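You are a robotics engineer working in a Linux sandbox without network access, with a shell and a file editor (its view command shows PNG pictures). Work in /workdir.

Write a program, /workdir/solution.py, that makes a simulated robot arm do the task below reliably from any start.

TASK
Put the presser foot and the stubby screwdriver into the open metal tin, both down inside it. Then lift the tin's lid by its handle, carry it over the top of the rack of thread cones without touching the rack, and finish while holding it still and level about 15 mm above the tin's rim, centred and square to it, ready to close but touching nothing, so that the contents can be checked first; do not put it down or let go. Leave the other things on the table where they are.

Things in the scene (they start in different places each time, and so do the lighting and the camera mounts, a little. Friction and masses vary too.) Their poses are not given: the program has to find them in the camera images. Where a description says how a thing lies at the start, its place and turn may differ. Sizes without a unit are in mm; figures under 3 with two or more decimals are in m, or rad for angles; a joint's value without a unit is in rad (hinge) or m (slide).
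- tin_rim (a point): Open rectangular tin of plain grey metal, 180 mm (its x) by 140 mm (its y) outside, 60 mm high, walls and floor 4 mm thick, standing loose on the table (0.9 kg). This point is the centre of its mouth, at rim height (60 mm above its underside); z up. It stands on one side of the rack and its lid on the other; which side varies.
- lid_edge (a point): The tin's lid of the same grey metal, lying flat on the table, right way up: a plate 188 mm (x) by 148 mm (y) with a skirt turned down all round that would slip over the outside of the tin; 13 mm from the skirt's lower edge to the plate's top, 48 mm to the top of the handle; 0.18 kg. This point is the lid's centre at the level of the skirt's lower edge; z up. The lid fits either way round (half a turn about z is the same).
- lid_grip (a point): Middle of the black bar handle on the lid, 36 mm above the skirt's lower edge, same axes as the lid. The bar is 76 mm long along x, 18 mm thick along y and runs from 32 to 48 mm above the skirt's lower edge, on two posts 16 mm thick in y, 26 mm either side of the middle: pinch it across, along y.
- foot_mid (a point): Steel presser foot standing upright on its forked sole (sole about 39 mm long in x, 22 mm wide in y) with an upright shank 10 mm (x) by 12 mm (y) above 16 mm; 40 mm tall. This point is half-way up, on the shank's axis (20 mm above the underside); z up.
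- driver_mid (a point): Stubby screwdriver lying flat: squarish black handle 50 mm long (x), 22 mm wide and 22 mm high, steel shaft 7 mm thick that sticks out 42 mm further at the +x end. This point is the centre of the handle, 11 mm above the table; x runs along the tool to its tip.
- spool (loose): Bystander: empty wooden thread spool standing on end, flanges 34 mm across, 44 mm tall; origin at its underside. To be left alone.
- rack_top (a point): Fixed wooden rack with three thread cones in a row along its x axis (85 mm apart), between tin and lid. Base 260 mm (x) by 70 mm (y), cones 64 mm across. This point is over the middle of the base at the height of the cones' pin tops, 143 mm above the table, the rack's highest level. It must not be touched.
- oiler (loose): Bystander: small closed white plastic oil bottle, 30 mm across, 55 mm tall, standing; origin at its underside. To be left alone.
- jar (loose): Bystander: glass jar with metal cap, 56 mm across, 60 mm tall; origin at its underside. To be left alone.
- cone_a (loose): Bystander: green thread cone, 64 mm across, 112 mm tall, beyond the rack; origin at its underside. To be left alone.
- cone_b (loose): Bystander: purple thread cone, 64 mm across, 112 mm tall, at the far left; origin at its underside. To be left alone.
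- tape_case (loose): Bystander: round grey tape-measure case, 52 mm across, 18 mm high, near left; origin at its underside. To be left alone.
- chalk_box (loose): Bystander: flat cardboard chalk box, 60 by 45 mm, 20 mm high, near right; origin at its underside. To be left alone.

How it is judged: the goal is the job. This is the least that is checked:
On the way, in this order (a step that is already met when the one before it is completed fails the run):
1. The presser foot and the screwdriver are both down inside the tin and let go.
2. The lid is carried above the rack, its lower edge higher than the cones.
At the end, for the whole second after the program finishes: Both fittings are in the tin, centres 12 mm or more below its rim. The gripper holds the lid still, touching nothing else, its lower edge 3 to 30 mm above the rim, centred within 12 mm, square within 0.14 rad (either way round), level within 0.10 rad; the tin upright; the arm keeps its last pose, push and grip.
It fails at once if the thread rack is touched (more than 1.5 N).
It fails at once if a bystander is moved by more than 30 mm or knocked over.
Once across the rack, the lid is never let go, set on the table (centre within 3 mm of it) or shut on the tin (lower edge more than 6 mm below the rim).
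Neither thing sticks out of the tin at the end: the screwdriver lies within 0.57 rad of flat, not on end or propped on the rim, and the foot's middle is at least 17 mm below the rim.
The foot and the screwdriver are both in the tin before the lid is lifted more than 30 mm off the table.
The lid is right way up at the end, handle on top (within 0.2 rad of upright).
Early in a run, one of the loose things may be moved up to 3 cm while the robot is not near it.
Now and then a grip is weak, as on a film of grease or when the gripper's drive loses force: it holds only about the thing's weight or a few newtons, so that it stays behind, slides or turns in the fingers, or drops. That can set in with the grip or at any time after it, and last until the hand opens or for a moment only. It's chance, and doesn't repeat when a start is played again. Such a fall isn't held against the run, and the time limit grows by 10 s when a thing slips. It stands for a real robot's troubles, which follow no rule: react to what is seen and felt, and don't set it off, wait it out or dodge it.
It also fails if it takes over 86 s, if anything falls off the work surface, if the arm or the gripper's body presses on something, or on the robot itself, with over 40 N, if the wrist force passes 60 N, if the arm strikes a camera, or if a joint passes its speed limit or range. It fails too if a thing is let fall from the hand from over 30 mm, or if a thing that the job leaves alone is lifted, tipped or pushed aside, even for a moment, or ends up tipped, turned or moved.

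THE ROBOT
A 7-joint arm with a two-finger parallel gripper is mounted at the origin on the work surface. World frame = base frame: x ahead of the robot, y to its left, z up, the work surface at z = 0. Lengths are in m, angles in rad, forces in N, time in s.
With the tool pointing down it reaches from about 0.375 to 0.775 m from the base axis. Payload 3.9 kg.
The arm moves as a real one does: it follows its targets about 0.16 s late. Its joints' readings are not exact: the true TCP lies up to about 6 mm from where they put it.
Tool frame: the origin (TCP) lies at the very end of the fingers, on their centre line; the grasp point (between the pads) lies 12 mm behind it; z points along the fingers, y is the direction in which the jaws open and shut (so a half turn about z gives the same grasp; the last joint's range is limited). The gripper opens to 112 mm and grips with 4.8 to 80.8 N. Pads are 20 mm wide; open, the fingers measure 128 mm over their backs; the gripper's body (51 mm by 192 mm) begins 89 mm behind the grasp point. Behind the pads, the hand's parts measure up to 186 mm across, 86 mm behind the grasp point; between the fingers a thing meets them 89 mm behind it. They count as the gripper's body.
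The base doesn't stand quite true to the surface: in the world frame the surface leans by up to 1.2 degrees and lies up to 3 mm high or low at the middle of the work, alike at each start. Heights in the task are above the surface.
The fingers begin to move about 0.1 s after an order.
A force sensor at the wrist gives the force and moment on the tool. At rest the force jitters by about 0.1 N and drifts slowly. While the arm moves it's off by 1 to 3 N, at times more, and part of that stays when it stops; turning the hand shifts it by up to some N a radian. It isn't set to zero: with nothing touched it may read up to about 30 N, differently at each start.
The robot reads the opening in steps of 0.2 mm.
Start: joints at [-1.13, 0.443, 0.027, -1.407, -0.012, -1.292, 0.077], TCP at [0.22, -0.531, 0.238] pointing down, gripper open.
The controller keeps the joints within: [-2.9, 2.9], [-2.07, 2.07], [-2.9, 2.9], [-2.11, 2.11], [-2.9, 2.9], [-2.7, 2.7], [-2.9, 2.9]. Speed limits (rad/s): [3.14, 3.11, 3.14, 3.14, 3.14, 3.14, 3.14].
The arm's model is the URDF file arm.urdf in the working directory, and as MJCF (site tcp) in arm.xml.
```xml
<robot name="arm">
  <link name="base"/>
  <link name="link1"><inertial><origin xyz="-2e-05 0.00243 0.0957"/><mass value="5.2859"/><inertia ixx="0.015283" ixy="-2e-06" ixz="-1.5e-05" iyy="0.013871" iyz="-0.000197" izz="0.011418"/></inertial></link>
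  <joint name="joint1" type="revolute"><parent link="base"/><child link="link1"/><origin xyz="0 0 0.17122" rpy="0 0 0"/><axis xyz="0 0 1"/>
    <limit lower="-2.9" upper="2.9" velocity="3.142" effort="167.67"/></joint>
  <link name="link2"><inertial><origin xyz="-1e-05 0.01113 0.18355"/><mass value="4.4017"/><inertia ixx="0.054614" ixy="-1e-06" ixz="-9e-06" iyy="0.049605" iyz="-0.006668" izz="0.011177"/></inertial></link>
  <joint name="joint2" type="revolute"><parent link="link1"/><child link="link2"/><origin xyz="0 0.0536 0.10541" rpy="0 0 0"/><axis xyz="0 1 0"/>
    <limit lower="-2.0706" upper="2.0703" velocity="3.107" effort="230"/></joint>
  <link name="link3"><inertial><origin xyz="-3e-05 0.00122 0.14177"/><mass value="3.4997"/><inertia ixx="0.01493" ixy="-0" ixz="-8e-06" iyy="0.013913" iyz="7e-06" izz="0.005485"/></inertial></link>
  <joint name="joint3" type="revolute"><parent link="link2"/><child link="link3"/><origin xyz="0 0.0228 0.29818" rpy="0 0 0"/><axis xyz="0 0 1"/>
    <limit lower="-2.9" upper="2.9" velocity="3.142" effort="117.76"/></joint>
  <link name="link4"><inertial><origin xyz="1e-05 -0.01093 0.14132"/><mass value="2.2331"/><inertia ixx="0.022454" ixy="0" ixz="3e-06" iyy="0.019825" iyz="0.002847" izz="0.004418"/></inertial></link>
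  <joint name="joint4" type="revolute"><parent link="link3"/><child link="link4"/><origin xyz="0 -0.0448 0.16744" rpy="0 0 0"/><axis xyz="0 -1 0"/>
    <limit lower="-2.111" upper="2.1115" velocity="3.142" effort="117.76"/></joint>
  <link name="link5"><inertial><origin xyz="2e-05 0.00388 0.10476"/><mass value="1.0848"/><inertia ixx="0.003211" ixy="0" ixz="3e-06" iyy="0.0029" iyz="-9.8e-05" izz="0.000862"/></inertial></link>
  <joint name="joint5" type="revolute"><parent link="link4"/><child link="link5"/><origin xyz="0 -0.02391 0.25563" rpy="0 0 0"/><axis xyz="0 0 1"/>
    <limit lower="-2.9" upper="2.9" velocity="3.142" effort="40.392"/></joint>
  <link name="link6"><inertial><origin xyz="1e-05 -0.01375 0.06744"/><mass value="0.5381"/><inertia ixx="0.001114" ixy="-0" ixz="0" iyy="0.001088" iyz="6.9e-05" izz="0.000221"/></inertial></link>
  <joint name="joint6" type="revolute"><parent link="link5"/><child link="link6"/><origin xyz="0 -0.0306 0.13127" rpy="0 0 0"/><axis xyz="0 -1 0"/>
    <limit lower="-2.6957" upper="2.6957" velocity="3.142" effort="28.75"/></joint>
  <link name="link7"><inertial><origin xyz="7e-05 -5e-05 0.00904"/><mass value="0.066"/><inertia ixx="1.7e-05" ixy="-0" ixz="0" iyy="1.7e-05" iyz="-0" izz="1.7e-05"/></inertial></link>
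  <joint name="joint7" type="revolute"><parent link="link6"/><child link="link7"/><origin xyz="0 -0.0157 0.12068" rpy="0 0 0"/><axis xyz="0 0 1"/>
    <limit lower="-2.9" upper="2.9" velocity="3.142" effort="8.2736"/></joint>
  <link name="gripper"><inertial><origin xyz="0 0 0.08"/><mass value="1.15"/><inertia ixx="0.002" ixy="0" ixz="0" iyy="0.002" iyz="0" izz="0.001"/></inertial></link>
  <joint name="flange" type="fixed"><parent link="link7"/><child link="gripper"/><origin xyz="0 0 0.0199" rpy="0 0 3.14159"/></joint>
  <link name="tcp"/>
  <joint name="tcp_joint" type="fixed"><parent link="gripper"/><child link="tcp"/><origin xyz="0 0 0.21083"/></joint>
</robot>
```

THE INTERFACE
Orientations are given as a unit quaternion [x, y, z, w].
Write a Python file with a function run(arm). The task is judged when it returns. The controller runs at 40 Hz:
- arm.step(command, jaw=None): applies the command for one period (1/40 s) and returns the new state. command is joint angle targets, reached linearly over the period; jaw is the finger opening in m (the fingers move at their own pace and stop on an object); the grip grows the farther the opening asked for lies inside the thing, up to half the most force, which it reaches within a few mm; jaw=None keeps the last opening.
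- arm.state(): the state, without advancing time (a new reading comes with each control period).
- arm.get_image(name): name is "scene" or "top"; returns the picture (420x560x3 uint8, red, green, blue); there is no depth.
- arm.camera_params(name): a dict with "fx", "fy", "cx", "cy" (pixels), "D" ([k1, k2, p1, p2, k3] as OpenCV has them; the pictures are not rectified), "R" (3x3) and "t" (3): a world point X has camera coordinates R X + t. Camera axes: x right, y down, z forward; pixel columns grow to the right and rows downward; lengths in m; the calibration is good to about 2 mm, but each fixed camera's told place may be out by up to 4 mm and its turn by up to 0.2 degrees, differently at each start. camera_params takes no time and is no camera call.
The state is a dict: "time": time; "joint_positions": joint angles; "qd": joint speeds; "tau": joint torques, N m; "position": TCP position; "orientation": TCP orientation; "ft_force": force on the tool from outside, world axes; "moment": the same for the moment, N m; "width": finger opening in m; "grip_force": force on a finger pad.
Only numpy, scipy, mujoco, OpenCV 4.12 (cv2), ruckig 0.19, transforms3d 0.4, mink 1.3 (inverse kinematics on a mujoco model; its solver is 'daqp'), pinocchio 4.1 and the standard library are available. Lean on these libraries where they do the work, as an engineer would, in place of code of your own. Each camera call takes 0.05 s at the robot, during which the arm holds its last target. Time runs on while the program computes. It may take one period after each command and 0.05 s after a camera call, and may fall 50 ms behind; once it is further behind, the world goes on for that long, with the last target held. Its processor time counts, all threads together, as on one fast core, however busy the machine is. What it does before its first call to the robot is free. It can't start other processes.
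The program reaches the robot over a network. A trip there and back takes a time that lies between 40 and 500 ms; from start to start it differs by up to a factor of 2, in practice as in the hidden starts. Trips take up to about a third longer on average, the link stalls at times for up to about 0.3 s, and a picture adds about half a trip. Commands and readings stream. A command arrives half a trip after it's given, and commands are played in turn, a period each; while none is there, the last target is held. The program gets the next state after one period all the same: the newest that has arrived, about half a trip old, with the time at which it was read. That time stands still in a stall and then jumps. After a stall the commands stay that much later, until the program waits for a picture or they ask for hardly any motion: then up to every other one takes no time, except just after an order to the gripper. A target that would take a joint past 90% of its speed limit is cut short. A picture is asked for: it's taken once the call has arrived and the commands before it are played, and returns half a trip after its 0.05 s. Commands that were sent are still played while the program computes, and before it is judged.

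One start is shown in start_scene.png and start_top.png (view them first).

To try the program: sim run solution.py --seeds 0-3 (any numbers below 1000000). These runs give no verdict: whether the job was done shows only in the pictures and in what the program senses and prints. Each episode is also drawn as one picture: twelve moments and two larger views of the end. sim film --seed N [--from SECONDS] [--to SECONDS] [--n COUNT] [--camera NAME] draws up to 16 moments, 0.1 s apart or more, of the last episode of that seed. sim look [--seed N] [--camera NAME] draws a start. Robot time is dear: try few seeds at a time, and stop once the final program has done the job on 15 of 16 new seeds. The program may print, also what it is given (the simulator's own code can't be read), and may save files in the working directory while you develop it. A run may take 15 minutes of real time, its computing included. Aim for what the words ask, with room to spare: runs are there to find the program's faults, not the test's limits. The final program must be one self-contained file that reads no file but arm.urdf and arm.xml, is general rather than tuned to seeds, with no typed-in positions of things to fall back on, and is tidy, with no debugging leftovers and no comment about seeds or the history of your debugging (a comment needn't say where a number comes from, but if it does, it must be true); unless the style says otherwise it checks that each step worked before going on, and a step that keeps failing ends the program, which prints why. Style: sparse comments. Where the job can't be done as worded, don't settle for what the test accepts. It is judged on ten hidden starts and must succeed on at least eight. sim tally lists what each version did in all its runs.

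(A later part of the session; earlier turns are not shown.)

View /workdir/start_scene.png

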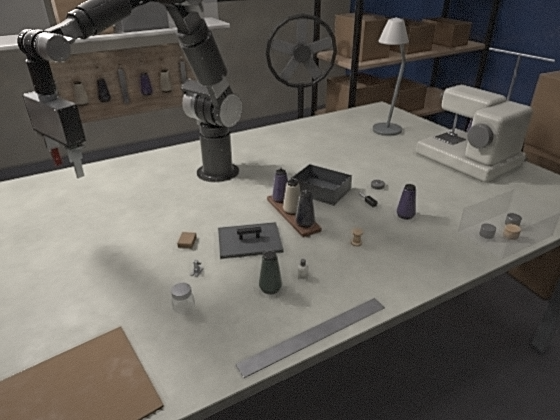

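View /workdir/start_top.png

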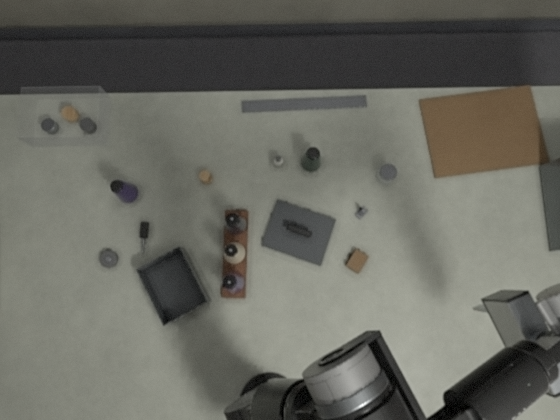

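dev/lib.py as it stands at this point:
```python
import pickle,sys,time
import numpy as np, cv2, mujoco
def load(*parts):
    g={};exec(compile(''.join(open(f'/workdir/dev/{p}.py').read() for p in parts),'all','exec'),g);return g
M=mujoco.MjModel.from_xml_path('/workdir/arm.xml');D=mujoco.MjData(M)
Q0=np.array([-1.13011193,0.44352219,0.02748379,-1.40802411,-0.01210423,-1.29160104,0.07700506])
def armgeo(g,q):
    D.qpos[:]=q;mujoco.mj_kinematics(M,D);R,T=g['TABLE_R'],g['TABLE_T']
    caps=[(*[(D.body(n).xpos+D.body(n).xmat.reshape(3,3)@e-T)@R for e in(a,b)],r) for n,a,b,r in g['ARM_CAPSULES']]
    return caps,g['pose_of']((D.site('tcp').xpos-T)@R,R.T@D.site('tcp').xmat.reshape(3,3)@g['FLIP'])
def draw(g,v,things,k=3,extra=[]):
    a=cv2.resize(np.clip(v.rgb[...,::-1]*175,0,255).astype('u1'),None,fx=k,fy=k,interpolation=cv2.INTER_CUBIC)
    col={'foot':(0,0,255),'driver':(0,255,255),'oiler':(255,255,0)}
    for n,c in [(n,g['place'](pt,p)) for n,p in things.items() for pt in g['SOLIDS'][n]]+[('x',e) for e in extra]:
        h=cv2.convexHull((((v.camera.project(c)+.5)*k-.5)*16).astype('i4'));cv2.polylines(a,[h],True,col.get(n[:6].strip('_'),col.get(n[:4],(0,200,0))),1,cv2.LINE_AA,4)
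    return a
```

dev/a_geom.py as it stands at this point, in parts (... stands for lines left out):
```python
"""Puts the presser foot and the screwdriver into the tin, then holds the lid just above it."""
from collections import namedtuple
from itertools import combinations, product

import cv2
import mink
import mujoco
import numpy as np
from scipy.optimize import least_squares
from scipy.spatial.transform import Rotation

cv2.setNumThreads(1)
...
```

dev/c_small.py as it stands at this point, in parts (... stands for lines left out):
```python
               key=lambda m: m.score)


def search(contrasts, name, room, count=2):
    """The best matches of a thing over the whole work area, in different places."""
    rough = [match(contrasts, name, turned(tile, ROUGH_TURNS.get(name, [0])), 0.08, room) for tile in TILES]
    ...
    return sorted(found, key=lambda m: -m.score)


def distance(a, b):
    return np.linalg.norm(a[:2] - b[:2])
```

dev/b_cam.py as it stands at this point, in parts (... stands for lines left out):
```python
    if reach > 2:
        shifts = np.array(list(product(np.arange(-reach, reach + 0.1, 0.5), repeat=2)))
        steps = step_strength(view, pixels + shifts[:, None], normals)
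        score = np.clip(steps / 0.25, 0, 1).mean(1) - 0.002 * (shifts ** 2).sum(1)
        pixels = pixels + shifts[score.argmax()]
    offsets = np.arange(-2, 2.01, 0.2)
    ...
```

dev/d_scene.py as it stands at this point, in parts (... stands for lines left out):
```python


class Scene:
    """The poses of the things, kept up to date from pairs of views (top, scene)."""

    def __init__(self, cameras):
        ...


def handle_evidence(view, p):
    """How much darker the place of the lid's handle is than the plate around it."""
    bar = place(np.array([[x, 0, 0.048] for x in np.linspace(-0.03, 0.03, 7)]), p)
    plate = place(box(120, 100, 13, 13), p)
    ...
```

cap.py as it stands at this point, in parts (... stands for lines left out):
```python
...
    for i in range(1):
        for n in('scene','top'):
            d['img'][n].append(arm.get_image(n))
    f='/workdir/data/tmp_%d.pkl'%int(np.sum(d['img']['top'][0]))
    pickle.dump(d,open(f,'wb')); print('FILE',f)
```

```bash
cd /workdir/dev; python - <<'E'
s=open('a_geom.py').read()
s=s.replace("import numpy as np\n","import numpy as np\nimport ruckig\n").replace("from scipy.optimize","from scipy.optimize")
s=s.replace("def wrap(","def distance(a, b):\n    return np.linalg.norm(a[:2] - b[:2])\n\n\ndef at_height(p, z):\n    return np.r_[p[:2], z, p[3:]]\n\n\ndef wrap(")
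open('a_geom.py','w').write(s)
s=open('b_cam.py').read().replace("- 0.002 * (shifts ** 2).sum(1)","- 0.05 * (shifts ** 2).sum(1) / reach ** 2")
open('b_cam.py','w').write(s)
s=open('c_small.py').read()
a=s.index("def search(")
s=s[:a]+'''def search(contrasts, name, room, count, starts=TILES, turns=None):
    """The best matches of a thing in different places, each within 80 mm of one of the starts."""
    turns = ROUGH_TURNS.get(name, [0]) if turns is None else turns
    rough = [match(contrasts, name, turned(start, turns), 0.08, room) for start in starts]
    found = []
    for m in sorted(rough, key=lambda m: -m.score):
        if len(found) < count and all(distance(m.pose, other.pose) > 0.04 for other in found):
            found.append(sharpen(contrasts, name, m.pose, room))
    return sorted(found, key=lambda m: -m.score)
'''
open('c_small.py','w').write(s)
E
cat > d_scene.py <<'E'


# ---- What is where ----

CAMERA_SPREAD = np.r_[[0.0025] * 3, [0.002] * 3]
ON_TABLE = pose(0.02, 0.02, yaw=0.15)
FITTINGS = ('driver', 'foot')
CONES = ('cone_a', 'cone_b')
LOW_BYSTANDERS = ('chalk_box', 'spool', 'tape_case', 'oiler', 'jar')
# The ways a fitting can come to rest.
RESTS = {
    'driver': [pose()],
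    'foot': [pose(), pose(z=0.011, roll=1.69), pose(z=0.011, roll=-1.43),
             pose(z=0.019, pitch=1.92), pose(z=0.018, pitch=-1.88)],
}
TIN_FLOOR, TIN_RIM, LID_PLATE, RACK_TOP = 0.004, 0.06, 0.013, 0.143
LID_BAR = pose(z=0.04)


def handle_evidence(view, p):
    """How much darker the place of the lid's handle is than the plate around it."""
    bar = place(np.array([[x, 0, 0.048] for x in np.linspace(-0.03, 0.03, 7)]), p)
    plate = place(box(120, 100, 13, 13), p)
    on_bar, on_plate = (np.median(sample(view.dark, view.camera.project(points)[None])) for points in (bar, plate))
    return 2 * (on_bar - on_plate)


def agreement(views, name, p, blocked):
    """The share of a box's visible outline that lies on edges, over the views."""
    on_edge, in_view = np.sum([support(v, name, p, b) for v, b in zip(views, blocked)], 0)
    return on_edge / (in_view + 10)


class Scene:
    """The poses of the things, kept up to date from pairs of views (top, scene)."""

    def __init__(self, cameras):
        self.cameras = cameras
        self.things = {}
        self.hand_sightings = []

    def survey(self, views):
        top, things = views[0], self.things
        robot = [v.robot for v in views]
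        fits = {}
        for i, guess in enumerate(find_rectangles(top, top.dark, SOLIDS['lid'][0], 3)):
            for name in ('tin', 'lid'):
                p = fit_box(views[:1], name, guess, robot, ON_TABLE)
                q = fit_box(views[1:], name, p, robot[1:], ON_TABLE, 6)
                score = agreement(views[:1], name, p, robot) + agreement(views[1:], name, q, robot[1:])
                fits[name, i] = score + (name == 'lid') * handle_evidence(top, p), p
        i, j = max(permutations(range(3), 2), key=lambda ij: fits['tin', ij[0]][0] + fits['lid', ij[1]][0])
        things['tin'], things['lid'] = fits['tin', i][1], fits['lid', j][1]

        brown = np.clip((top.rgb[..., 0] - top.rgb[..., 2]) / (top.rgb.sum(2) + 0.1), 0, 0.25)
        between = (things['tin'] + things['lid']) / 2
        guess = min(find_rectangles(top, brown, SOLIDS['rack'][0], 2), key=lambda p: distance(p, between))
        things['rack'] = fit_box(views[:1], 'rack', guess, robot, ON_TABLE)
        self.align(views, ['tin', 'lid', 'rack'], 5)
        for name in things:
            if agreement(views, name, things[name], robot) < 0.4:
                raise Failure(f'cannot find the {name}')

        for group in (CONES, ('driver', 'chalk_box', 'spool', 'tape_case'), ('foot', 'oiler', 'jar')):
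            contrasts, room = [Contrast(v, v.cover(things)) for v in views], room_among(things)
            options = [search(contrasts, name, room, 3 if name == 'foot' else 2) for name in group]
            chosen = max(product(*options), key=lambda matches: sum(m.score for m in matches) - sum(
                distance(a.pose, b.pose) < 0.035 for a, b in combinations(matches, 2)))
            for name, m in zip(group, chosen):
                if name in FITTINGS + CONES and m.score < 0.35:
                    raise Failure(f'cannot find the {name}')
                things[name] = m.pose

    def align(self, views, boxes, reach):
        """Solves for the cameras' mounting errors and the boxes' poses, from them and recent sightings of the hand."""
        things, top = self.things, self.cameras[0]
        pixels = {name: top.project(p[:3]) for name, p in without(things, *boxes).items()}
        blocked = {name: [v.cover(without(things, name)) for v in views] for name in boxes}

        def apply(x):
            for camera, error in zip(self.cameras, x[:12].reshape(2, 6)):
                camera.correct(error * CAMERA_SPREAD)
            return {name: things[name] + ON_TABLE * pose(dx, dy, 0, turn)
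                    for name, (dx, dy, turn) in zip(boxes, x[12:].reshape(-1, 3))}

        def errors(x):
            poses = apply(x)
            return np.concatenate([x] + [0.6 * edge_errors(e, p) for e, p in self.hand_sightings + hand]
                                  + [edge_errors(e, poses[name]) for e, name in seen])

        for r in (reach, 2):
            hand = [(find_edges(v, 'hand', v.hand, v.arm, r), v.hand) for v in views]
            seen = [(find_edges(v, name, things[name], b, r), name)
                    for name in boxes for v, b in zip(views, blocked[name])]
            start = np.concatenate([c.error / CAMERA_SPREAD for c in self.cameras] + [np.zeros(3 * len(boxes))])
            things.update(apply(least_squares(errors, start, max_nfev=6).x))
        self.hand_sightings = self.hand_sightings[-6:] + hand
        for name, pixel in pixels.items():
            things[name][:3] = top.ground(pixel, things[name][2])

    def refresh(self, views):
        """Follows the tin, the lid and the bystanders, any of which may have been moved."""
        things = self.things
        boxes = [name for name in ('tin', 'lid') if name in things and things[name][2] == 0]
        for name in boxes:
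            blocked = [v.cover(without(things, name)) for v in views]
            p = fit_box(views, name, things[name], blocked, 2 * ON_TABLE, 13)
            if agreement(views, name, p, blocked) > agreement(views, name, things[name], blocked) + 0.15:
                self.put(name, p)
        self.align(views, boxes + ['rack'], 3)

        for group, ignored in ((CONES, CONES), (LOW_BYSTANDERS, LOW_BYSTANDERS)):
            contrasts = [Contrast(v, v.cover(without(things, *ignored))) for v in views]
            for name in group:
                here = match(contrasts, name, [things[name]], 0.004)
                near = match(contrasts, name, [things[name]], 0.04, room_among(without(things, name)))
                if here.in_view > 0.6 and near.score > max(here.score + 0.2, 0.4):
                    self.put(name, near.pose)

    def put(self, name, p):
        if name in self.things and distance(p, self.things[name]) > 0.01:
            print(f'the {name} is {1000 * distance(p, self.things[name]):.0f} mm from where it was')
        self.things[name] = p

    def contrasts_on(self, views, name, base=None):
        """Contrasts and room for a fitting on the table, or on the tin's floor or the lid's plate."""
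        others = without(self.things, name, base)
        if base is None:
            return [Contrast(v, v.cover(others)) for v in views], room_among(others)
        top, p = views[0], self.things[base]
        outside = np.ones_like(top.robot)
        fill(outside, top.camera.project(place(box(164, 124, 60, 60) if base == 'tin' else box(180, 140, 13, 13), p)), 0)
        if base == 'lid':
            fill(outside, top.camera.project(place(SOLIDS['lid'][1], p)))

        def room(points):
            return np.where((abs((points - p[:3]) @ rotation(p))[..., :2] < [0.08, 0.06]).all(-1), 1.0, -1.0)

        return [Contrast(top, outside | top.cover(others))], room

    def in_tin(self, name):
        return (abs(compose(invert(self.things['tin']), self.things[name])[:2]) < [0.086, 0.066]).all()

    def follow(self, views, name):
        """Looks for a fitting near where it should be, and tells whether it is there."""
        p, inside = self.things[name], self.in_tin(name)
        contrasts, room = self.contrasts_on(views, name, 'tin' if inside else None)
        m = sharpen(contrasts, name, match(contrasts, name, [p], 0.015 if inside else 0.04, room).pose, room)
        print(f'  follow {name} inside={inside} {m.score:.2f} {m.in_view:.2f} {(m.pose-p).round(3)}')  # DEBUG
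        if m.score < (0.3 if inside else 0.42):
            return False
        self.put(name, m.pose)
        return True

    def recover(self, views, name):
        """Looks for a fitting that may have fallen, lying any way up around where it was last known."""
        last, found = self.things[name], []
        turns = np.radians(np.arange(0, 360, 45))
        for base, height in ((None, 0), ('tin', TIN_FLOOR), ('lid', LID_PLATE)):
            starts = [self.things[base] * pose(1, 1)] if base else TILES
            starts = [p + pose(z=height) + rest for p in starts if distance(p, last) < 0.28 for rest in RESTS[name]]
            if starts:
                contrasts, room = self.contrasts_on(views, name, base)
                found += search(contrasts, name, room, 2, starts, turns)
        print('  recover', [(round(float(m.score), 2), m.pose.round(3).tolist()) for m in found])  # DEBUG
        best = max(found, key=lambda m: m.score)
        if best.score < 0.42:
            return False
        self.put(name, best.pose)
        return True

    def recover_lid(self, views, last):
        """Looks for the fallen lid on the table or resting on something, the right way up."""
        top, things = views[0], self.things
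        blocked = [v.cover(without(things, 'tin')) for v in views]
        spots = [p for p in find_rectangles(top, top.dark, SOLIDS['lid'][0], 3) if distance(p, last) < 0.25]
        tilts = [(0, 0), (0.3, 0), (-0.3, 0), (0, 0.35), (0, -0.35)]
        guesses = [pose(*top.camera.ground(top.camera.project(at_height(p, LID_PLATE)[:3]), z + LID_PLATE)[:2], z, p[3], *tilt)
                   for p in spots + [last] for z, tilt in [(0, tilts[0]), (TIN_RIM, tilts[0])] + [(0.035, t) for t in tilts[1:]]]
        fits = [fit_box(views, 'lid', p, blocked, pose(0.02, 0.02, 0.015, 0.2, 0.1, 0.1), 8) for p in guesses]
        scores = [agreement(views, 'lid', p, blocked) + 0.3 * min(handle_evidence(top, p), 0.6) for p in fits]
        p = fits[np.argmax(scores)]
        print('  recover lid', np.round(scores, 2), p.round(3))  # DEBUG
        if max(scores) < 0.6:
            return False
        if p[2] < 0.005:
            p = fit_box(views, 'lid', p * pose(1, 1, 0, 1), blocked, ON_TABLE)
        things['lid'] = p
        return True

    def held_lid(self, views, in_hand):
        """The lid's pose in the hand. Between flat pads it can only slide and pitch."""
        hand = views[0].hand
        blocked = [v.cover(self.things, 2) for v in views]
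        slips = [pose(x, 0, z, pitch=pitch) for x in (0, -0.01, 0.01) for z in (0, -0.006, -0.012, -0.018, -0.024)
                 for pitch in np.arange(-0.5, 0.51, 0.1)]
        bar = compose(compose(hand, in_hand), LID_BAR)
        slipped = max((compose(compose(bar, slip), invert(LID_BAR)) for slip in slips),
                      key=lambda p: agreement(views, 'lid', p, blocked))
        spread = pose(0.004, 0.002, 0.003, 0.02, 0.04, 0.01)
        kept, slipped = (fit_box(views, 'lid', p, blocked, spread, 2) for p in (compose(hand, in_hand), slipped))
        scores = [agreement(views, 'lid', p, blocked) for p in (kept, slipped)]
        print('  held', np.round(scores, 2), [support(v, 'lid', kept, b).round().tolist() for v, b in zip(views, blocked)], (compose(invert(hand), kept) - in_hand).round(3), (compose(invert(hand), slipped) - in_hand).round(3))  # DEBUG
        return compose(invert(hand), slipped if scores[1] > scores[0] + 0.1 else kept), max(scores)
E
cat > e_plan.py <<'E'


# ---- Where to put the hand ----

Grasp = namedtuple('Grasp', 'pose opening penalty')
AMPLE, LEAST = 0.018, 0.003


def reachable(p):
    wrist = place(np.array([0, 0, 0.3514]), p)
    return 0.436 < np.sqrt(wrist[0] ** 2 + wrist[1] ** 2 - 0.0386 ** 2 + (wrist[2] - 0.2686) ** 2) < 0.83


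def best_grasp(options, solids, what, load=()):
    """The option that best trades its penalty against the gap between the hand and the solids."""
    spec = mujoco.MjSpec()
    hand = spec.worldbody.add_body(mocap=True)
    openings = sorted({g.opening for g in options})
    parts = {opening: hand_boxes(opening) + list(load) for opening in openings}
    solids = [s for s in solids if distance(s.mean(0), options[0].pose) < 0.32]
    for i, corners in enumerate(solids):
        spec.add_mesh(name=str(i), uservert=corners.ravel())
        spec.worldbody.add_geom(type=mujoco.mjtGeom.mjGEOM_MESH, meshname=str(i))
    for corners in sum(parts.values(), []):
        hand.add_geom(type=mujoco.mjtGeom.mjGEOM_BOX, pos=corners.mean(0), size=np.ptp(corners, axis=0) / 2)
    model = spec.compile()
    data = mujoco.MjData(model)

    best, best_gap = None, -np.inf
    for g in sorted(options, key=lambda g: g.penalty):
        if best and AMPLE - g.penalty <= best_gap - best.penalty:
            break
        if reachable(g.pose):
            data.mocap_pos[0] = g.pose[:3]
            mujoco.mju_mat2Quat(data.mocap_quat[0], rotation(g.pose).ravel())
            mujoco.mj_kinematics(model, data)
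            count = len(parts[g.opening])
            first = len(solids) + count * openings.index(g.opening)
            gap = min([AMPLE] + [mujoco.mj_geomDistance(model, data, i, j, AMPLE, None)
                                 for i in range(len(solids)) for j in range(first, first + count)])
            if gap > LEAST and (best is None or gap - g.penalty > best_gap - best.penalty):
                best, best_gap = g, gap
    if best is None:
        raise Failure(f'no room or reach to {what}')
    print(f'  plan {what} gap {best_gap:.3f} pen {best.penalty:.4f}', best.pose.round(3))  # DEBUG
    return best


def solids_of(things, above):
    placed = [place(corners, p) for name, p in things.items() for corners in SOLIDS[name]]
    return [corners for corners in placed if corners[:, 2].max() > above + 0.003]


def leaning(p, opening, pitches, rolls):
    """The hand's pose at these leans, raised so that its lowest fingertip stays as high, with a penalty for each."""
    for pitch, roll in product(np.radians(pitches), np.radians(rolls)):
        rise = (opening / 2 + 0.008) * abs(np.sin(roll)) + 0.01 * abs(np.sin(pitch))
        yield p + pose(z=rise, pitch=pitch, roll=roll), 0.02 * abs(roll) + 0.01 * abs(pitch)


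def plan_grasp(things, name):
    p = things[name]
    ground = max(place(np.vstack(SOLIDS[name]), p)[:, 2].min(), 0)
    options = []
    if name == 'lid':
        for z, pitch, roll in product((0.021, 0.027, 0.033), (0, -0.1, 0.1), (0, -0.05, 0.05)):
            penalty = 0.4 * (z - 0.021) + 0.02 * abs(pitch) + 0.2 * abs(roll)
            options.append(Grasp(compose(p, pose(z=z, pitch=pitch, roll=roll)), 0.046, penalty))
    elif name == 'driver':
        for x, turn in product((0.005, -0.006, 0.014), np.radians([0, -15, 15])):
            opening = 0.05 if turn else 0.042
            centre = compose(p, pose(x, 0, 0.005, turn))
            options += [Grasp(q, opening, lean + 0.3 * abs(x - 0.005) + 0.015 * abs(turn))
                        for q, lean in leaning(centre, opening, (0, -10, 10), (0, -6, 6, -12, 12, -18, 18, -23, 23))]
    elif rotation(p)[2, 2] > 0.9:
        for turn in np.radians(np.arange(0, 180, 15)):
            centre = compose(p, pose(z=0.018, yaw=turn))
            options += [Grasp(at_height(q, centre[2]), 0.05, lean + 0.005 * abs(np.sin(2 * turn)) + 0.003 * abs(np.cos(turn)))
                        for q, lean in leaning(centre, 0.05, (0, -10, 10), (0, -10, 10))]
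    else:
        axis, (x, y, _) = rotation(p)[:, 2], place(np.array([0, 0, 0.015]), p)
        ground = p[2] - min(RESTS['foot'][1:], key=lambda rest: np.linalg.norm(rest[4:] - p[4:]))[2]
        for turn in np.radians(np.arange(-90, 90, 15)):
            centre = pose(x, y, ground + 0.003, np.arctan2(axis[1], axis[0]) + turn)
            options += [Grasp(q, 0.062, lean + 0.008 * abs(turn))
                        for q, lean in leaning(centre, 0.062, (0, -10, 10), (0, -8, 8))]
    return best_grasp(options, solids_of(without(things, name), ground), f'grip the {name}')


def plan_release(things, name, in_hand, width):
    """A place for the hand that leaves the fitting just above the tin's floor, in one half of the tin."""
    drop = -place(np.vstack(SOLIDS[name]), in_hand)[:, 2].min()
    level = pose(pitch=-in_hand[4]) if rotation(in_hand)[2, 2] > 0.9 else pose()
    if name == 'driver':
        load, spots, turns = box(134, 22, 0, 15), [(0, 0.027), (0, -0.027), (0, 0.012), (0, -0.012)], (0, -15, 15)
    else:
        load, spots, turns = box(46, 46, 0, 15), product((0, -0.045, 0.045), (-0.03, 0.03)), range(0, 180, 15)
    options = []
    for (x, y), turn, extra in product(spots, np.radians(turns), (0, 0.008)):
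        centre = compose(things['tin'], pose(x, y, TIN_FLOOR + drop + 0.002 + extra, turn)) + level
        penalty = extra + 0.4 * max(0.027 - abs(y), 0) + 0.002 * abs(np.sin(2 * turn))
        options += [Grasp(q, width + 0.014, penalty + lean) for q, lean in leaning(centre, 0, (0,), (0, -8, 8))]
    return best_grasp(options, solids_of(without(things, name), TIN_FLOOR), f'put down the {name}', [load])


def route(a, b, shares):
    """Poses from a to b that swing round the arm's base."""
    polar = np.array([[np.hypot(*p[:2]), np.arctan2(p[1], p[0])] for p in (a, b)])
    shares = np.asarray(shares)[:, None]
    radius, azimuth = (polar[0] + shares * (polar[1] - polar[0])).T
    poses = a + shares * (b - a)
    if distance(a, b) > 0.03:
        poses[:, 0], poses[:, 1] = radius * np.cos(azimuth), radius * np.sin(azimuth)
    return poses


def travel_height(things, a, b, hang):
    """A height at which the fingers, and what hangs below them, pass over everything on the way."""
    way = route(a, b, np.linspace(0, 1, 30))[:, None, :2]
    tops = [corners[:, 2].max() for corners in solids_of(things, 0)
            if np.linalg.norm(way - corners[:, :2], axis=-1).min() < 0.12]
    return max(tops + [TIN_RIM]) + hang + 0.03
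E
cat > f_robot.py <<'E'


# ---- Moving ----

PERIOD = 0.025
# Speed and acceleration limits.
BRISK, CARRY, NEAR, CREEP = (0.6, 1.3), (0.4, 0.7), (0.22, 0.6), (0.02, 0.2)
BUMP = 6.0


class Robot:
    def __init__(self, arm):
        self.arm = arm
        self.model = mujoco.MjModel.from_xml_path('arm.xml')
        self.model.jnt_range *= 0.99
        self.data = mujoco.MjData(self.model)
        self.ik = mink.Configuration(self.model, np.array([0, 0.44, 0, -1.4, 0, -1.3, 0]))
        self.tool = mink.FrameTask('tcp', 'site', 1.0, 1.0, lm_damping=1e-3)
        self.elbow = mink.PostureTask(self.model, [0, 0, 0.02, 0, 0, 0, 0], gain=0.05)
        self.elbow.set_target(np.zeros(7))
        self.limits = [mink.ConfigurationLimit(self.model)]
        self.viewpoints = []
        for azimuth, radius in product(np.linspace(-1.15, 1.15, 17), (0.48, 0.62)):
            p = pose(radius * np.cos(azimuth), radius * np.sin(azimuth), RACK_TOP + 0.03, azimuth)
            self.viewpoints.append((p, self.geometry(self.solve(p, 30))[0]))

        self.state = arm.state()
        self.ik.update(self.state['joint_positions'])
        self.target = self.hand()
        self.jaw = self.state['width']
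        self.held = None
        self.cameras = [Camera(arm.camera_params(name)) for name in ('top', 'scene')]

    def solve(self, p, rounds=2):
        R = mink.SO3.from_matrix(TABLE_R @ rotation(p) @ FLIP)
        self.tool.set_target(mink.SE3.from_rotation_and_translation(R, TABLE_R @ p[:3] + TABLE_T))
        for _ in range(rounds):
            step = mink.solve_ik(self.ik, [self.tool, self.elbow], 1.0, 'daqp', 1e-6, limits=self.limits)
            self.ik.integrate_inplace(step, 1.0)
        return self.ik.q

    def geometry(self, q):
        """The arm's capsules and the hand's pose at these joint angles."""
        self.data.qpos = q
        mujoco.mj_kinematics(self.model, self.data)
        capsules = []
        for link, a, b, radius in ARM_CAPSULES:
            body = self.data.body(link)
            capsules.append((*((np.array([a, b]) @ body.xmat.reshape(3, 3).T + body.xpos - TABLE_T) @ TABLE_R), radius))
        tcp = self.data.site('tcp')
        return capsules, pose_of((tcp.xpos - TABLE_T) @ TABLE_R, TABLE_R.T @ tcp.xmat.reshape(3, 3) @ FLIP)

    def hand(self):
        return self.geometry(self.state['joint_positions'])[1]

    def step(self, p=None):
        if p is not None:
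            self.target = p
        self.state = self.arm.step(self.solve(self.target), self.jaw)

    def lost(self):
        return self.held is not None and self.state['width'] < 0.4 * self.held

    def settle(self, stop=lambda: False):
        for _ in range(60):
            self.step()
            if stop():
                return False
            if np.linalg.norm(self.hand()[:3] - self.target[:3]) < 0.0012 and abs(self.state['qd']).max() < 0.02:
                break
        return True

    def facing(self, p):
        """The pose or its half-turned twin, whichever is nearer and keeps the last joint within range."""
        azimuth = np.arctan2(p[1], p[0])
        twins = [p * [1, 1, 1, 1, (-1) ** k, (-1) ** k] + pose(yaw=k * np.pi) for k in range(-4, 5)]
        now = self.target[3] - np.arctan2(self.target[1], self.target[0])
        return min((q for q in twins if abs(q[3] - azimuth) < 2.2), key=lambda q: abs(q[3] - azimuth - now))

    def move(self, goal, pace, limit=25.0):
        """Moves until the goal, a lost grip or a force over the limit, and tells whether it got there."""
        start, rest = self.target, self.state['ft_force']
        goal = np.r_[goal[:3], start[3:] + wrap(goal[3:] - start[3:])] if abs(goal[3] - start[3]) > 6 else goal
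        way = route(start, goal, np.linspace(0, 1, 20))
        length = max(np.linalg.norm(np.diff(way[:, :3], axis=0), axis=1).sum(), 1e-4, 0.3 * abs(
            goal[3] - start[3] - np.arctan2(goal[1], goal[0]) + np.arctan2(start[1], start[0])),
            0.4 * abs(goal[4:] - start[4:]).max())
        request, profile = ruckig.InputParameter(1), ruckig.Trajectory(1)
        request.current_position, request.target_position = [0.0], [length]
        request.max_velocity, request.max_acceleration, request.max_jerk = [pace[0]], [pace[1]], [6 * pace[1]]
        ruckig.Ruckig(1).calculate(request, profile)
        times = np.minimum(np.arange(PERIOD, profile.duration + PERIOD, PERIOD), profile.duration)

        def bumped():
            return np.linalg.norm(self.state['ft_force'] - rest) > limit

        for p in route(start, goal, [profile.at_time(t)[0][0] / length for t in times]):
            self.step(p)
            if bumped():
                break
            if self.lost():
                self.settle()
                return False
        if bumped() or (pace is CREEP and not self.settle(bumped)):
            print(f'felt a contact at {self.hand()[:3].round(3)}')
            self.step(np.r_[self.hand()[:3] + [0, 0, 0.002], self.target[3:]])
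            self.settle()
            return False
        return not self.lost()

    def lower(self, goal, careful):
        """Goes straight down, the last stretch slowly enough to stop on a contact."""
        if self.target[2] > goal[2] + careful and not self.move(at_height(goal, goal[2] + careful), NEAR):
            return False
        self.settle()
        return self.move(goal, CREEP, BUMP)

    def rise(self, z):
        return self.target[2] >= z or self.move(at_height(self.target, z), NEAR)

    def work_jaw(self, opening):
        """Orders an opening and waits until the fingers stop."""
        self.jaw, self.held = opening, None
        widths, start = [], self.state['time']
        while len(widths) < 80:
            self.step()
            widths.append(self.state['width'])
            if self.state['time'] > start + 0.5 and np.ptp(widths[-6:]) < 0.0005:
                break
        return widths[-1]

    def views(self):
        self.settle()
        images = [self.arm.get_image(name) for name in ('top', 'scene')]
        self.step()
        geometry = self.geometry(self.state['joint_positions'])
        return [View(c, image, *geometry, self.state['width']) for c, image in zip(self.cameras, images)]
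E
cat > g_task.py <<'E'


# ---- The job ----

TRIES = 4
GRIP_WIDTHS = {'driver': (0.018, 0.033), 'foot': (0.007, 0.045), 'lid': (0.014, 0.022)}
LID_GAP = 0.015


class Job:
    def __init__(self, arm):
        self.robot = Robot(arm)
        self.scene = Scene(self.robot.cameras)
        self.things = self.scene.things
        self.shades = [[arm_masks(c, capsules, p, 0.05)[1] for c in self.robot.cameras]
                       for p, capsules in self.robot.viewpoints]

    def say(self, text):
        print(f"{self.robot.state['time']:5.1f} s  {text}")

    def travel(self, goal, hang=0.0):
        """Rises and crosses over to above the goal."""
        robot = self.robot
        height = travel_height(self.things, robot.target, goal, hang)
        return robot.rise(height) and robot.move(at_height(goal, max(height, goal[2])), CARRY if hang else BRISK)

    def look(self, places, margin=0.06, avoid=None):
        """Takes views from a nearby viewpoint that leaves the places in sight; the last is where it goes next."""
        robot = self.robot
        ring = drum(2000, 1000, 0, 0) * margin + [0, 0, 0.02]
        points = np.vstack([ring + p[:3] for p in places])

        def cost(i):
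            p = robot.viewpoints[i][0]
            top, scene = (lookup(mask, c.project(points)).mean() for mask, c in zip(self.shades[i], robot.cameras))
            repeat = avoid is not None and distance(p, avoid) < 0.15
            return 12 * top + 3 * scene + distance(robot.target, p) + 1.3 * distance(p, places[-1]) + repeat

        if not self.travel(robot.facing(robot.viewpoints[min(range(len(self.shades)), key=cost)][0])):
            raise Failure('bumped into something on the way to a viewpoint')
        views = robot.views()
        self.scene.refresh(views)
        return views

    def tin_corners(self):
        return [compose(self.things['tin'], pose(x, y)) for x in (-0.035, 0.035) for y in (-0.02, 0.02)]

    def pick(self, name):
        """Grips a thing and returns its pose in the hand, or None."""
        robot, p = self.robot, self.things[name]
        grasp = plan_grasp(self.things, name)
        goal, robot.jaw = robot.facing(grasp.pose), grasp.opening
        top = place(np.vstack(SOLIDS[name]), p)[:, 2].max()
        if not self.travel(goal) or not robot.lower(goal, top + 0.006 + 0.03 * abs(goal[5]) - goal[2]):
            return None
        for _ in range(2):
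            width = robot.work_jaw(0.0)
            self.say(f"gripped the {name}: {1000 * width:.1f} mm, {robot.state['grip_force']:.0f} N")
            if not GRIP_WIDTHS[name][0] < width < GRIP_WIDTHS[name][1]:
                break
            if robot.state['grip_force'] > 15:
                robot.held = width
                in_hand = compose(invert(goal), self.things.pop(name))
                if rotation(in_hand)[2, 2] > 0.8:
                    # Closing squares the thing up between the pads.
                    in_hand[1] = 0
                    in_hand = compose(pose(roll=goal[5] if name != 'lid' else 0), in_hand) * pose(1, 0, 1, 1, 1, name != 'lid')
                return in_hand
            robot.work_jaw(grasp.opening)
        robot.work_jaw(grasp.opening)
        return None

    def stow(self, name):
        """Moves a fitting into the tin, and tells whether it was still held when let go there."""
        robot = self.robot
        in_hand = self.pick(name)
        if in_hand is None:
            return False
        release = plan_release(self.things, name, in_hand, robot.held)
        goal = robot.facing(release.pose)
        done = self.travel(goal, 0.05 if name == 'driver' else 0.03) and robot.lower(goal, 0.045 if name == 'driver' else 0.025)
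        if robot.lost():
            self.say(f'the {name} slipped out')
        elif robot.target[2] > TIN_RIM + 0.02:
            raise Failure(f'bumped into something while carrying the {name}')
        elif not done:
            # It hangs lower than when it was gripped: a light grip lets the floor push it back.
            robot.work_jaw(robot.held - 0.0006)
            robot.move(goal, CREEP, 2 * BUMP)
        self.things[name] = at_height(compose(robot.target, in_hand) * pose(1, 1, 0, 1), TIN_FLOOR)
        robot.work_jaw(release.opening)
        return done

    def fill_tin(self):
        things, scene = self.things, self.scene
        stowed, tries = [], dict.fromkeys(FITTINGS, 0)
        moved, released = None, False
        while True:
            pending = [name for name in FITTINGS if name not in stowed and not (name == moved and released)]
            places = (self.tin_corners() if moved else []) + [things[name] for name in {moved} - {None}]
            views = self.look(places + [things[pending[0] if pending else 'lid']], 0.06 if released or not moved else 0.16)
            if moved:
                self.find(views, moved, released)
                if scene.in_tin(moved):
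                    self.say(f'the {moved} is in the tin')
                    stowed.append(moved)
            pending = [name for name in FITTINGS if name not in stowed]
            if not pending:
                return
            if pending[0] != moved:
                self.find(views, pending[0], False, True)
            moved = pending[0]
            tries[moved] += 1
            if tries[moved] > TRIES:
                raise Failure(f'could not put the {moved} into the tin in {TRIES} tries')
            released = self.stow(moved)

    def find(self, views, name, released, undisturbed=False):
        scene = self.scene
        for again in (False, True):
            if again:
                views = self.look([self.things[name]], 0.16, self.robot.target)
            if (released or undisturbed) and scene.follow(views, name) or scene.recover(views, name):
                return
        raise Failure(f'cannot find the {name}')

    def lid_slip(self, in_hand, gripped):
        bar_now, bar_then = (compose(p, LID_BAR) for p in (in_hand, gripped))
        return np.linalg.norm(bar_now[:3] - bar_then[:3]) > 0.008 or abs(in_hand[4] - gripped[4]) > 0.1

    def carry_lid(self):
        """Takes the lid over the rack and holds it above the tin; tells whether that worked."""
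        robot, things, scene = self.robot, self.things, self.scene
        home = things['lid']
        gripped = self.pick('lid')
        if gripped is None:
            return False
        high = RACK_TOP + 0.045
        rack = things['rack']
        sides = [compose(invert(rack), p) for p in (home, things['tin'])]
        if not robot.rise(high - gripped[2]):
            return False
        in_hand, _ = scene.held_lid(robot.views(), gripped)

        def hand_for(lid):
            options = [compose(lid + pose(yaw=k * np.pi), invert(in_hand)) for k in (0, 1)]
            goal = robot.facing(options[0])
            best = min(options, key=lambda p: abs(wrap(p[3] - goal[3])))
            return np.r_[best[:3], goal[3] + wrap(best[3] - goal[3]), best[4:]]

        if sides[0][1] * sides[1][1] < 0:
            if self.lid_slip(in_hand, gripped):
                self.say('the lid slipped in the fingers: setting it down to grip it again')
                robot.lower(hand_for(home + pose(z=0.001)), 0.03)
                return False
            x = np.clip(np.interp(0, *zip(*sorted((p[1], p[0]) for p in sides))), -0.05, 0.05)
            over = hand_for(pose(*compose(rack, pose(x))[:2], high, home[3] + wrap(things['tin'][3] - home[3], np.pi) / 2))
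            if not robot.move(over, CARRY):
                return False
            self.say('the lid is over the rack')

        if not robot.move(hand_for(at_height(things['tin'], high)), CARRY):
            return False
        for gap in (0.065, LID_GAP, LID_GAP, LID_GAP, LID_GAP):
            in_hand, sure = scene.held_lid(robot.views(), in_hand)
            error = compose(invert(things['tin']), compose(robot.hand(), in_hand)) - pose(z=TIN_RIM + LID_GAP)
            error[3] = wrap(error[3], np.pi)
            if robot.lost():
                return False
            if abs(error[:3]).max() < 0.003 and abs(error[3:]).max() < 0.03:
                self.say(f'holding the lid {1000 * (LID_GAP + error[2]):.0f} mm above the rim, {1000 * np.hypot(*error[:2]):.0f} mm off centre')
                return True
            goal = hand_for(at_height(things['tin'], TIN_RIM + gap))
            if not (robot.move(at_height(goal, max(goal[2], robot.target[2])), NEAR) and
                    (robot.lower(goal, 0.015) if gap == LID_GAP else robot.move(goal, NEAR))) and robot.lost():
                return False
        raise Failure('could not hold the lid steady above the tin')

    def run(self):
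        self.scene.survey(self.robot.views())
        self.say('found everything')
        self.fill_tin()
        for _ in range(TRIES):
            if self.carry_lid():
                return
            self.say('the lid is not in hand')
            last = self.things.pop('lid', self.robot.target * pose(1, 1, 0, 1))
            self.robot.work_jaw(0.046)
            if not self.scene.recover_lid(self.look([last], 0.15), last):
                raise Failure('cannot find the lid the right way up')
        raise Failure(f'could not bring the lid over the tin in {TRIES} tries')


def run(arm):
    try:
        Job(arm).run()
    except Failure as failure:
        print(f'stopped: {failure}')
E
sed -i 's/import combinations, product/import combinations, permutations, product/' a_geom.py
cat > rec.py <<'E'


_run = run
def run(arm):
    import pickle
    L = dict(steps=[], shots=[])
    class Rec:
        def state(s): return arm.state()
        def camera_params(s, n): L[n] = arm.camera_params(n); return L[n]
        def step(s, q, jaw=None):
            st = arm.step(q, jaw); L['steps'].append((np.array(q), jaw, st)); return st
        def get_image(s, n):
            im = arm.get_image(n); L['shots'].append((n, im, len(L['steps']))); return im
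    try: _run(Rec())
    finally:
        f = '/workdir/data/tmp_%d.pkl' % int(np.sum(L['shots'][0][1])); pickle.dump(L, open(f, 'wb')); print('FILE', f)
E
cat > build.sh <<'E'
cd /workdir/dev; cat a_geom.py b_cam.py c_small.py d_scene.py e_plan.py f_robot.py g_task.py > all.py; cat all.py rec.py > ../trial.py; grep -v '# DEBUG$' all.py > ../solution.py
E
sh build.sh
cat > t_plan.py <<'E'
from lib import *
g=load('all');globals().update(g)
res={**pickle.load(open('/tmp/res0.pkl','rb')),**pickle.load(open('/tmp/res32.pkl','rb'))}
import io,contextlib,re
for s,(th,_) in res.items():
    o=io.StringIO();t=time.process_time()
    with contextlib.redirect_stdout(o):
      try:
        for n in('driver','foot'):
            G=plan_grasp(th,n);ih=pose(0,0,-.005 if n=='driver' else -.018);th.pop(n);r=plan_release(th,n,ih,.022);th[n]=at_height(r.pose*pose(1,1,0,1),.004)
        plan_grasp(th,'lid')
      except Failure as e:print('FAIL',e)
    print(s,round(time.process_time()-t,2),' | '.join(re.sub(r'\[ *\S+ +\S+ +(\S+) +\S+',r'[\1',l[7:].replace(' the','')) for l in o.getvalue().splitlines() if 'gap 0.018 pen 0.0000' not in l))
E
python t_plan.py
```

```text
0 0.09 put down driver gap 0.018 pen 0.0060 [0.011     0.     0.   ] | put down foot gap 0.008 pen 0.0000 [0.024  0.     0.   ]
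1 0.06 put down driver gap 0.018 pen 0.0060 [0.011  0.     0.   ] | put down foot gap 0.008 pen 0.0000 [0.024  0.     0.   ]
2 0.06 put down driver gap 0.018 pen 0.0060 [0.011  0.     0.   ] | grip foot gap 0.017 pen 0.0035 [0.018  0.     0.175] | put down foot gap 0.008 pen 0.0000 [0.024  0.     0.   ]
3 0.11 grip driver gap 0.018 pen 0.0038 [0.01 -0.175 -0.105] | put down driver gap 0.018 pen 0.0060 [0.011  0.     0.   ] | put down foot gap 0.008 pen 0.0000 [0.024  0.     0.   ]
4 0.11 put down driver gap 0.018 pen 0.0060 [0.011   0.     0.   ] | put down foot gap 0.008 pen 0.0000 [0.024   0.     0.   ]
5 0.11 grip driver gap 0.018 pen 0.0042 [0.011  0.    -0.209] | put down driver gap 0.018 pen 0.0060 [0.011 0.    0.   ] | put down foot gap 0.008 pen 0.0000 [0.024 0.    0.   ]
6 0.1 put down driver gap 0.018 pen 0.0060 [0.011  0.     0.   ] | put down foot gap 0.008 pen 0.0000 [0.024  0.     0.   ]
7 0.07 put down driver gap 0.018 pen 0.0060 [0.011  0.     0.   ] | put down foot gap 0.008 pen 0.0000 [0.024  0.     0.   ]
8 0.07 put down driver gap 0.018 pen 0.0060 [0.011 0.    0.   ] | put down foot gap 0.008 pen 0.0000 [0.024  0.     0.   ]
9 0.09 put down driver gap 0.018 pen 0.0060 [0.011 0.    0.   ] | put down foot gap 0.008 pen 0.0000 [0.024 0.    0.   ]
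10 0.1 put down driver gap 0.018 pen 0.0060 [0.011  0.     0.   ] | put down foot gap 0.008 pen 0.0000 [0.024  0.     0.   ]
11 0.1 put down driver gap 0.018 pen 0.0060 [0.011  0.    0.   ] | put down foot gap 0.008 pen 0.0028 [0.025  0.    0.14 ]
12 0.1 grip driver gap 0.018 pen 0.0042 [0.011  0.     0.209] | put down driver gap 0.018 pen 0.0060 [0.011  0.     0.   ] | put down foot gap 0.008 pen 0.0000 [0.024  0.     0.   ]
13 0.1 put down driver gap 0.018 pen 0.0060 [0.011  0.     0.   ] | put down foot gap 0.008 pen 0.0000 [0.024  0.     0.   ]
14 0.1 grip driver gap 0.018 pen 0.0063 [0.014 0.    0.314] | put down driver gap 0.018 pen 0.0060 [0.011 0.    0.   ] | put down foot gap 0.008 pen 0.0000 [0.024 0.    0.   ]
15 0.09 put down driver gap 0.018 pen 0.0060 [0.011 0.    0.   ] | put down foot gap 0.008 pen 0.0000 [0.024 0.    0.   ]
16 0.1 put down driver gap 0.018 pen 0.0060 [0.011  0.     0.   ] | put down foot gap 0.008 pen 0.0000 [0.024  0.     0.   ]
17 0.11 put down driver gap 0.018 pen 0.0060 [0.011 0.    0.   ] | put down foot gap 0.008 pen 0.0000 [0.024 0.    0.   ]
18 0.12 put down driver gap 0.018 pen 0.0060 [0.011 0.    0.   ] | grip foot gap 0.018 pen 0.0030 [0.018 0.    0.   ] | put down foot gap 0.008 pen 0.0000 [0.024  0.     0.   ]
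19 0.1 grip driver gap 0.018 pen 0.0017 [0.007 -0.175  0.   ] | put down driver gap 0.018 pen 0.0060 [0.011 0.    0.   ] | put down foot gap 0.008 pen 0.0000 [0.024 0.    0.   ]
20 0.08 put down driver gap 0.018 pen 0.0060 [0.011 0.    0.   ] | put down foot gap 0.008 pen 0.0000 [0.024  0.     0.   ]
21 0.09 grip driver gap 0.018 pen 0.0057 [0.007  0.175  0.   ] | put down driver gap 0.018 pen 0.0060 [0.011 0.    0.   ] | put down foot gap 0.008 pen 0.0000 [0.024  0.     0.   ]
22 0.09 put down driver gap 0.018 pen 0.0060 [0.011 0.    0.   ] | grip foot gap 0.018 pen 0.0030 [0.018  0.     0.   ] | put down foot gap 0.008 pen 0.0000 [0.024 0.    0.   ]
23 0.11 grip driver gap 0.017 pen 0.0080 [0.016  0.    -0.401] | put down driver gap 0.018 pen 0.0060 [0.011  0.     0.   ] | put down foot gap 0.008 pen 0.0000 [0.024  0.     0.   ]
24 0.08 put down driver gap 0.018 pen 0.0060 [0.011  0.     0.   ] | put down foot gap 0.008 pen 0.0000 [0.024  0.     0.   ]
25 0.11 grip driver gap 0.018 pen 0.0038 [0.01 -0.175 -0.105] | put down driver gap 0.018 pen 0.0060 [0.011   0.     0.   ] | put down foot gap 0.008 pen 0.0000 [0.024   0.     0.   ]
26 0.1 grip driver gap 0.016 pen 0.0057 [0.007  0.175  0.   ] | put down driver gap 0.018 pen 0.0060 [0.011 0.    0.   ] | put down foot gap 0.008 pen 0.0000 [0.024 0.    0.   ]
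27 0.08 put down driver gap 0.018 pen 0.0060 [0.011  0.     0.   ] | put down foot gap 0.008 pen 0.0000 [0.024  0.     0.   ]
28 0.08 put down driver gap 0.018 pen 0.0060 [0.011  0.     0.   ] | put down foot gap 0.008 pen 0.0000 [0.024  0.     0.   ]
29 0.11 put down driver gap 0.018 pen 0.0060 [0.011  0.     0.   ] | put down foot gap 0.008 pen 0.0000 [0.024  0.     0.   ]
30 0.09 grip driver gap 0.018 pen 0.0042 [0.011  0.     0.209] | put down driver gap 0.018 pen 0.0060 [0.011  0.    0.   ] | put down foot gap 0.008 pen 0.0000 [0.024  0.    0.   ]
31 0.09 grip driver gap 0.010 pen 0.0044 [0.007 0.175 0.   ] | put down driver gap 0.018 pen 0.0060 [0.011  0.     0.   ] | put down foot gap 0.008 pen 0.0000 [0.024  0.     0.   ]
32 0.1 put down driver gap 0.018 pen 0.0060 [0.011 0.    0.   ] | grip foot gap 0.018 pen 0.0017 [0.018 0.175 0.   ] | put down foot gap 0.008 pen 0.0000 [0.024 0.    0.   ]
33 0.09 put down driver gap 0.018 pen 0.0060 [0.011  0.     0.   ] | put down foot gap 0.008 pen 0.0000 [0.024  0.     0.   ]
34 0.09 put down driver gap 0.018 pen 0.0060 [0.011 0.    0.   ] | grip foot gap 0.018 pen 0.0030 [0.018   0.     0.   ] | put down foot gap 0.008 pen 0.0000 [0.024 0.    0.   ]
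35 0.1 put down driver gap 0.018 pen 0.0060 [0.011 0.    0.   ] | put down foot gap 0.008 pen 0.0000 [0.024 0.    0.   ]
36 0.09 put down driver gap 0.018 pen 0.0060 [0.011  0.     0.   ] | put down foot gap 0.008 pen 0.0028 [0.025  0.    -0.14 ]
37 0.11 put down driver gap 0.018 pen 0.0060 [0.011  0.     0.   ] | put down foot gap 0.008 pen 0.0000 [0.024  0.     0.   ]
38 0.11 put down driver gap 0.018 pen 0.0060 [0.011 0.    0.   ] | put down foot gap 0.008 pen 0.0000 [0.024 0.    0.   ]
39 0.09 put down driver gap 0.018 pen 0.0060 [0.011 0.    0.   ] | put down foot gap 0.008 pen 0.0000 [0.024 0.    0.   ]
40 0.08 put down driver gap 0.018 pen 0.0060 [0.011 0.    0.   ] | put down foot gap 0.008 pen 0.0000 [0.024 0.    0.   ]
41 0.08 put down driver gap 0.018 pen 0.0060 [0.011 0.    0.   ] | put down foot gap 0.008 pen 0.0000 [0.024 0.    0.   ]
42 0.07 put down driver gap 0.018 pen 0.0060 [0.011   0.     0.   ] | put down foot gap 0.008 pen 0.0000 [0.024   0.     0.   ]
43 0.06 put down driver gap 0.018 pen 0.0060 [0.011  0.     0.   ] | put down foot gap 0.008 pen 0.0000 [0.024  0.     0.   ]
44 0.1 grip driver gap 0.012 pen 0.0050 [0.007  -0.175  0.   ] | put down driver gap 0.018 pen 0.0060 [0.011  0.     0.   ] | put down foot gap 0.008 pen 0.0000 [0.024  0.     0.   ]
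45 0.11 put down driver gap 0.018 pen 0.0060 [0.011 0.    0.   ] | put down foot gap 0.008 pen 0.0000 [0.024 0.    0.   ]
46 0.1 put down driver gap 0.018 pen 0.0060 [0.011  0.     0.   ] | put down foot gap 0.008 pen 0.0000 [0.024  0.     0.   ]
47 0.11 put down driver gap 0.018 pen 0.0060 [0.011  0.     0.   ] | put down foot gap 0.008 pen 0.0000 [0.024  0.     0.   ] | grip lid gap 0.018 pen 0.0020 [0.021 0.1   0.   ]
48 0.1 grip driver gap 0.018 pen 0.0017 [0.007 -0.175  0.   ] | put down driver gap 0.018 pen 0.0060 [0.011   0.     0.   ] | put down foot gap 0.008 pen 0.0000 [0.024   0.     0.   ]
49 0.09 put down driver gap 0.018 pen 0.0060 [0.011  0.     0.   ] | put down foot gap 0.008 pen 0.0000 [0.024   0.     0.   ]
50 0.11 put down driver gap 0.018 pen 0.0060 [0.011  0.     0.   ] | put down foot gap 0.008 pen 0.0000 [0.024  0.     0.   ]
51 0.11 put down driver gap 0.018 pen 0.0060 [0.011 0.    0.   ] | put down foot gap 0.008 pen 0.0000 [0.024 0.    0.   ]
52 0.09 put down driver gap 0.018 pen 0.0060 [0.011  0.     0.   ] | put down foot gap 0.008 pen 0.0000 [0.024  0.     0.   ]
53 0.1 put down driver gap 0.018 pen 0.0060 [0.011 0.    0.   ] | put down foot gap 0.008 pen 0.0000 [0.024 0.    0.   ]
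54 0.09 put down driver gap 0.018 pen 0.0060 [0.011  0.    0.   ] | put down foot gap 0.008 pen 0.0000 [0.024  0.    0.   ]
55 0.1 put down driver gap 0.018 pen 0.0060 [0.011 0.    0.   ] | put down foot gap 0.008 pen 0.0000 [0.024 0.    0.   ]
56 0.08 put down driver gap 0.018 pen 0.0060 [0.011  0.     0.   ] | put down foot gap 0.008 pen 0.0000 [0.024  0.     0.   ]
57 0.1 grip driver gap 0.018 pen 0.0017 [0.007 -0.175  0.   ] | put down driver gap 0.018 pen 0.0060 [0.011  0.     0.   ] | put down foot gap 0.008 pen 0.0000 [0.024  0.     0.   ]
58 0.1 put down driver gap 0.018 pen 0.0060 [0.011 0.    0.   ] | put down foot gap 0.008 pen 0.0000 [0.024  0.     0.   ]
59 0.11 put down driver gap 0.018 pen 0.0060 [0.011 0.    0.   ] | put down foot gap 0.008 pen 0.0000 [0.024 0.    0.   ]
60 0.12 grip driver gap 0.010 pen 0.0021 [0.008  0.    -0.105] | put down driver gap 0.018 pen 0.0060 [0.011  0.     0.   ] | put down foot gap 0.008 pen 0.0000 [0.024  0.     0.   ]
61 0.11 grip driver gap 0.018 pen 0.0042 [0.011  0.    -0.209] | put down driver gap 0.018 pen 0.0060 [0.011  0.     0.   ] | put down foot gap 0.008 pen 0.0000 [0.024 0.    0.   ]
62 0.09 put down driver gap 0.018 pen 0.0060 [0.011 0.    0.   ] | put down foot gap 0.008 pen 0.0000 [0.024 0.    0.   ]
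63 0.09 put down driver gap 0.018 pen 0.0060 [0.011   0.     0.   ] | put down foot gap 0.008 pen 0.0000 [0.024   0.     0.   ] | grip lid gap 0.018 pen 0.0020 [0.021 0.1   0.   ]
```

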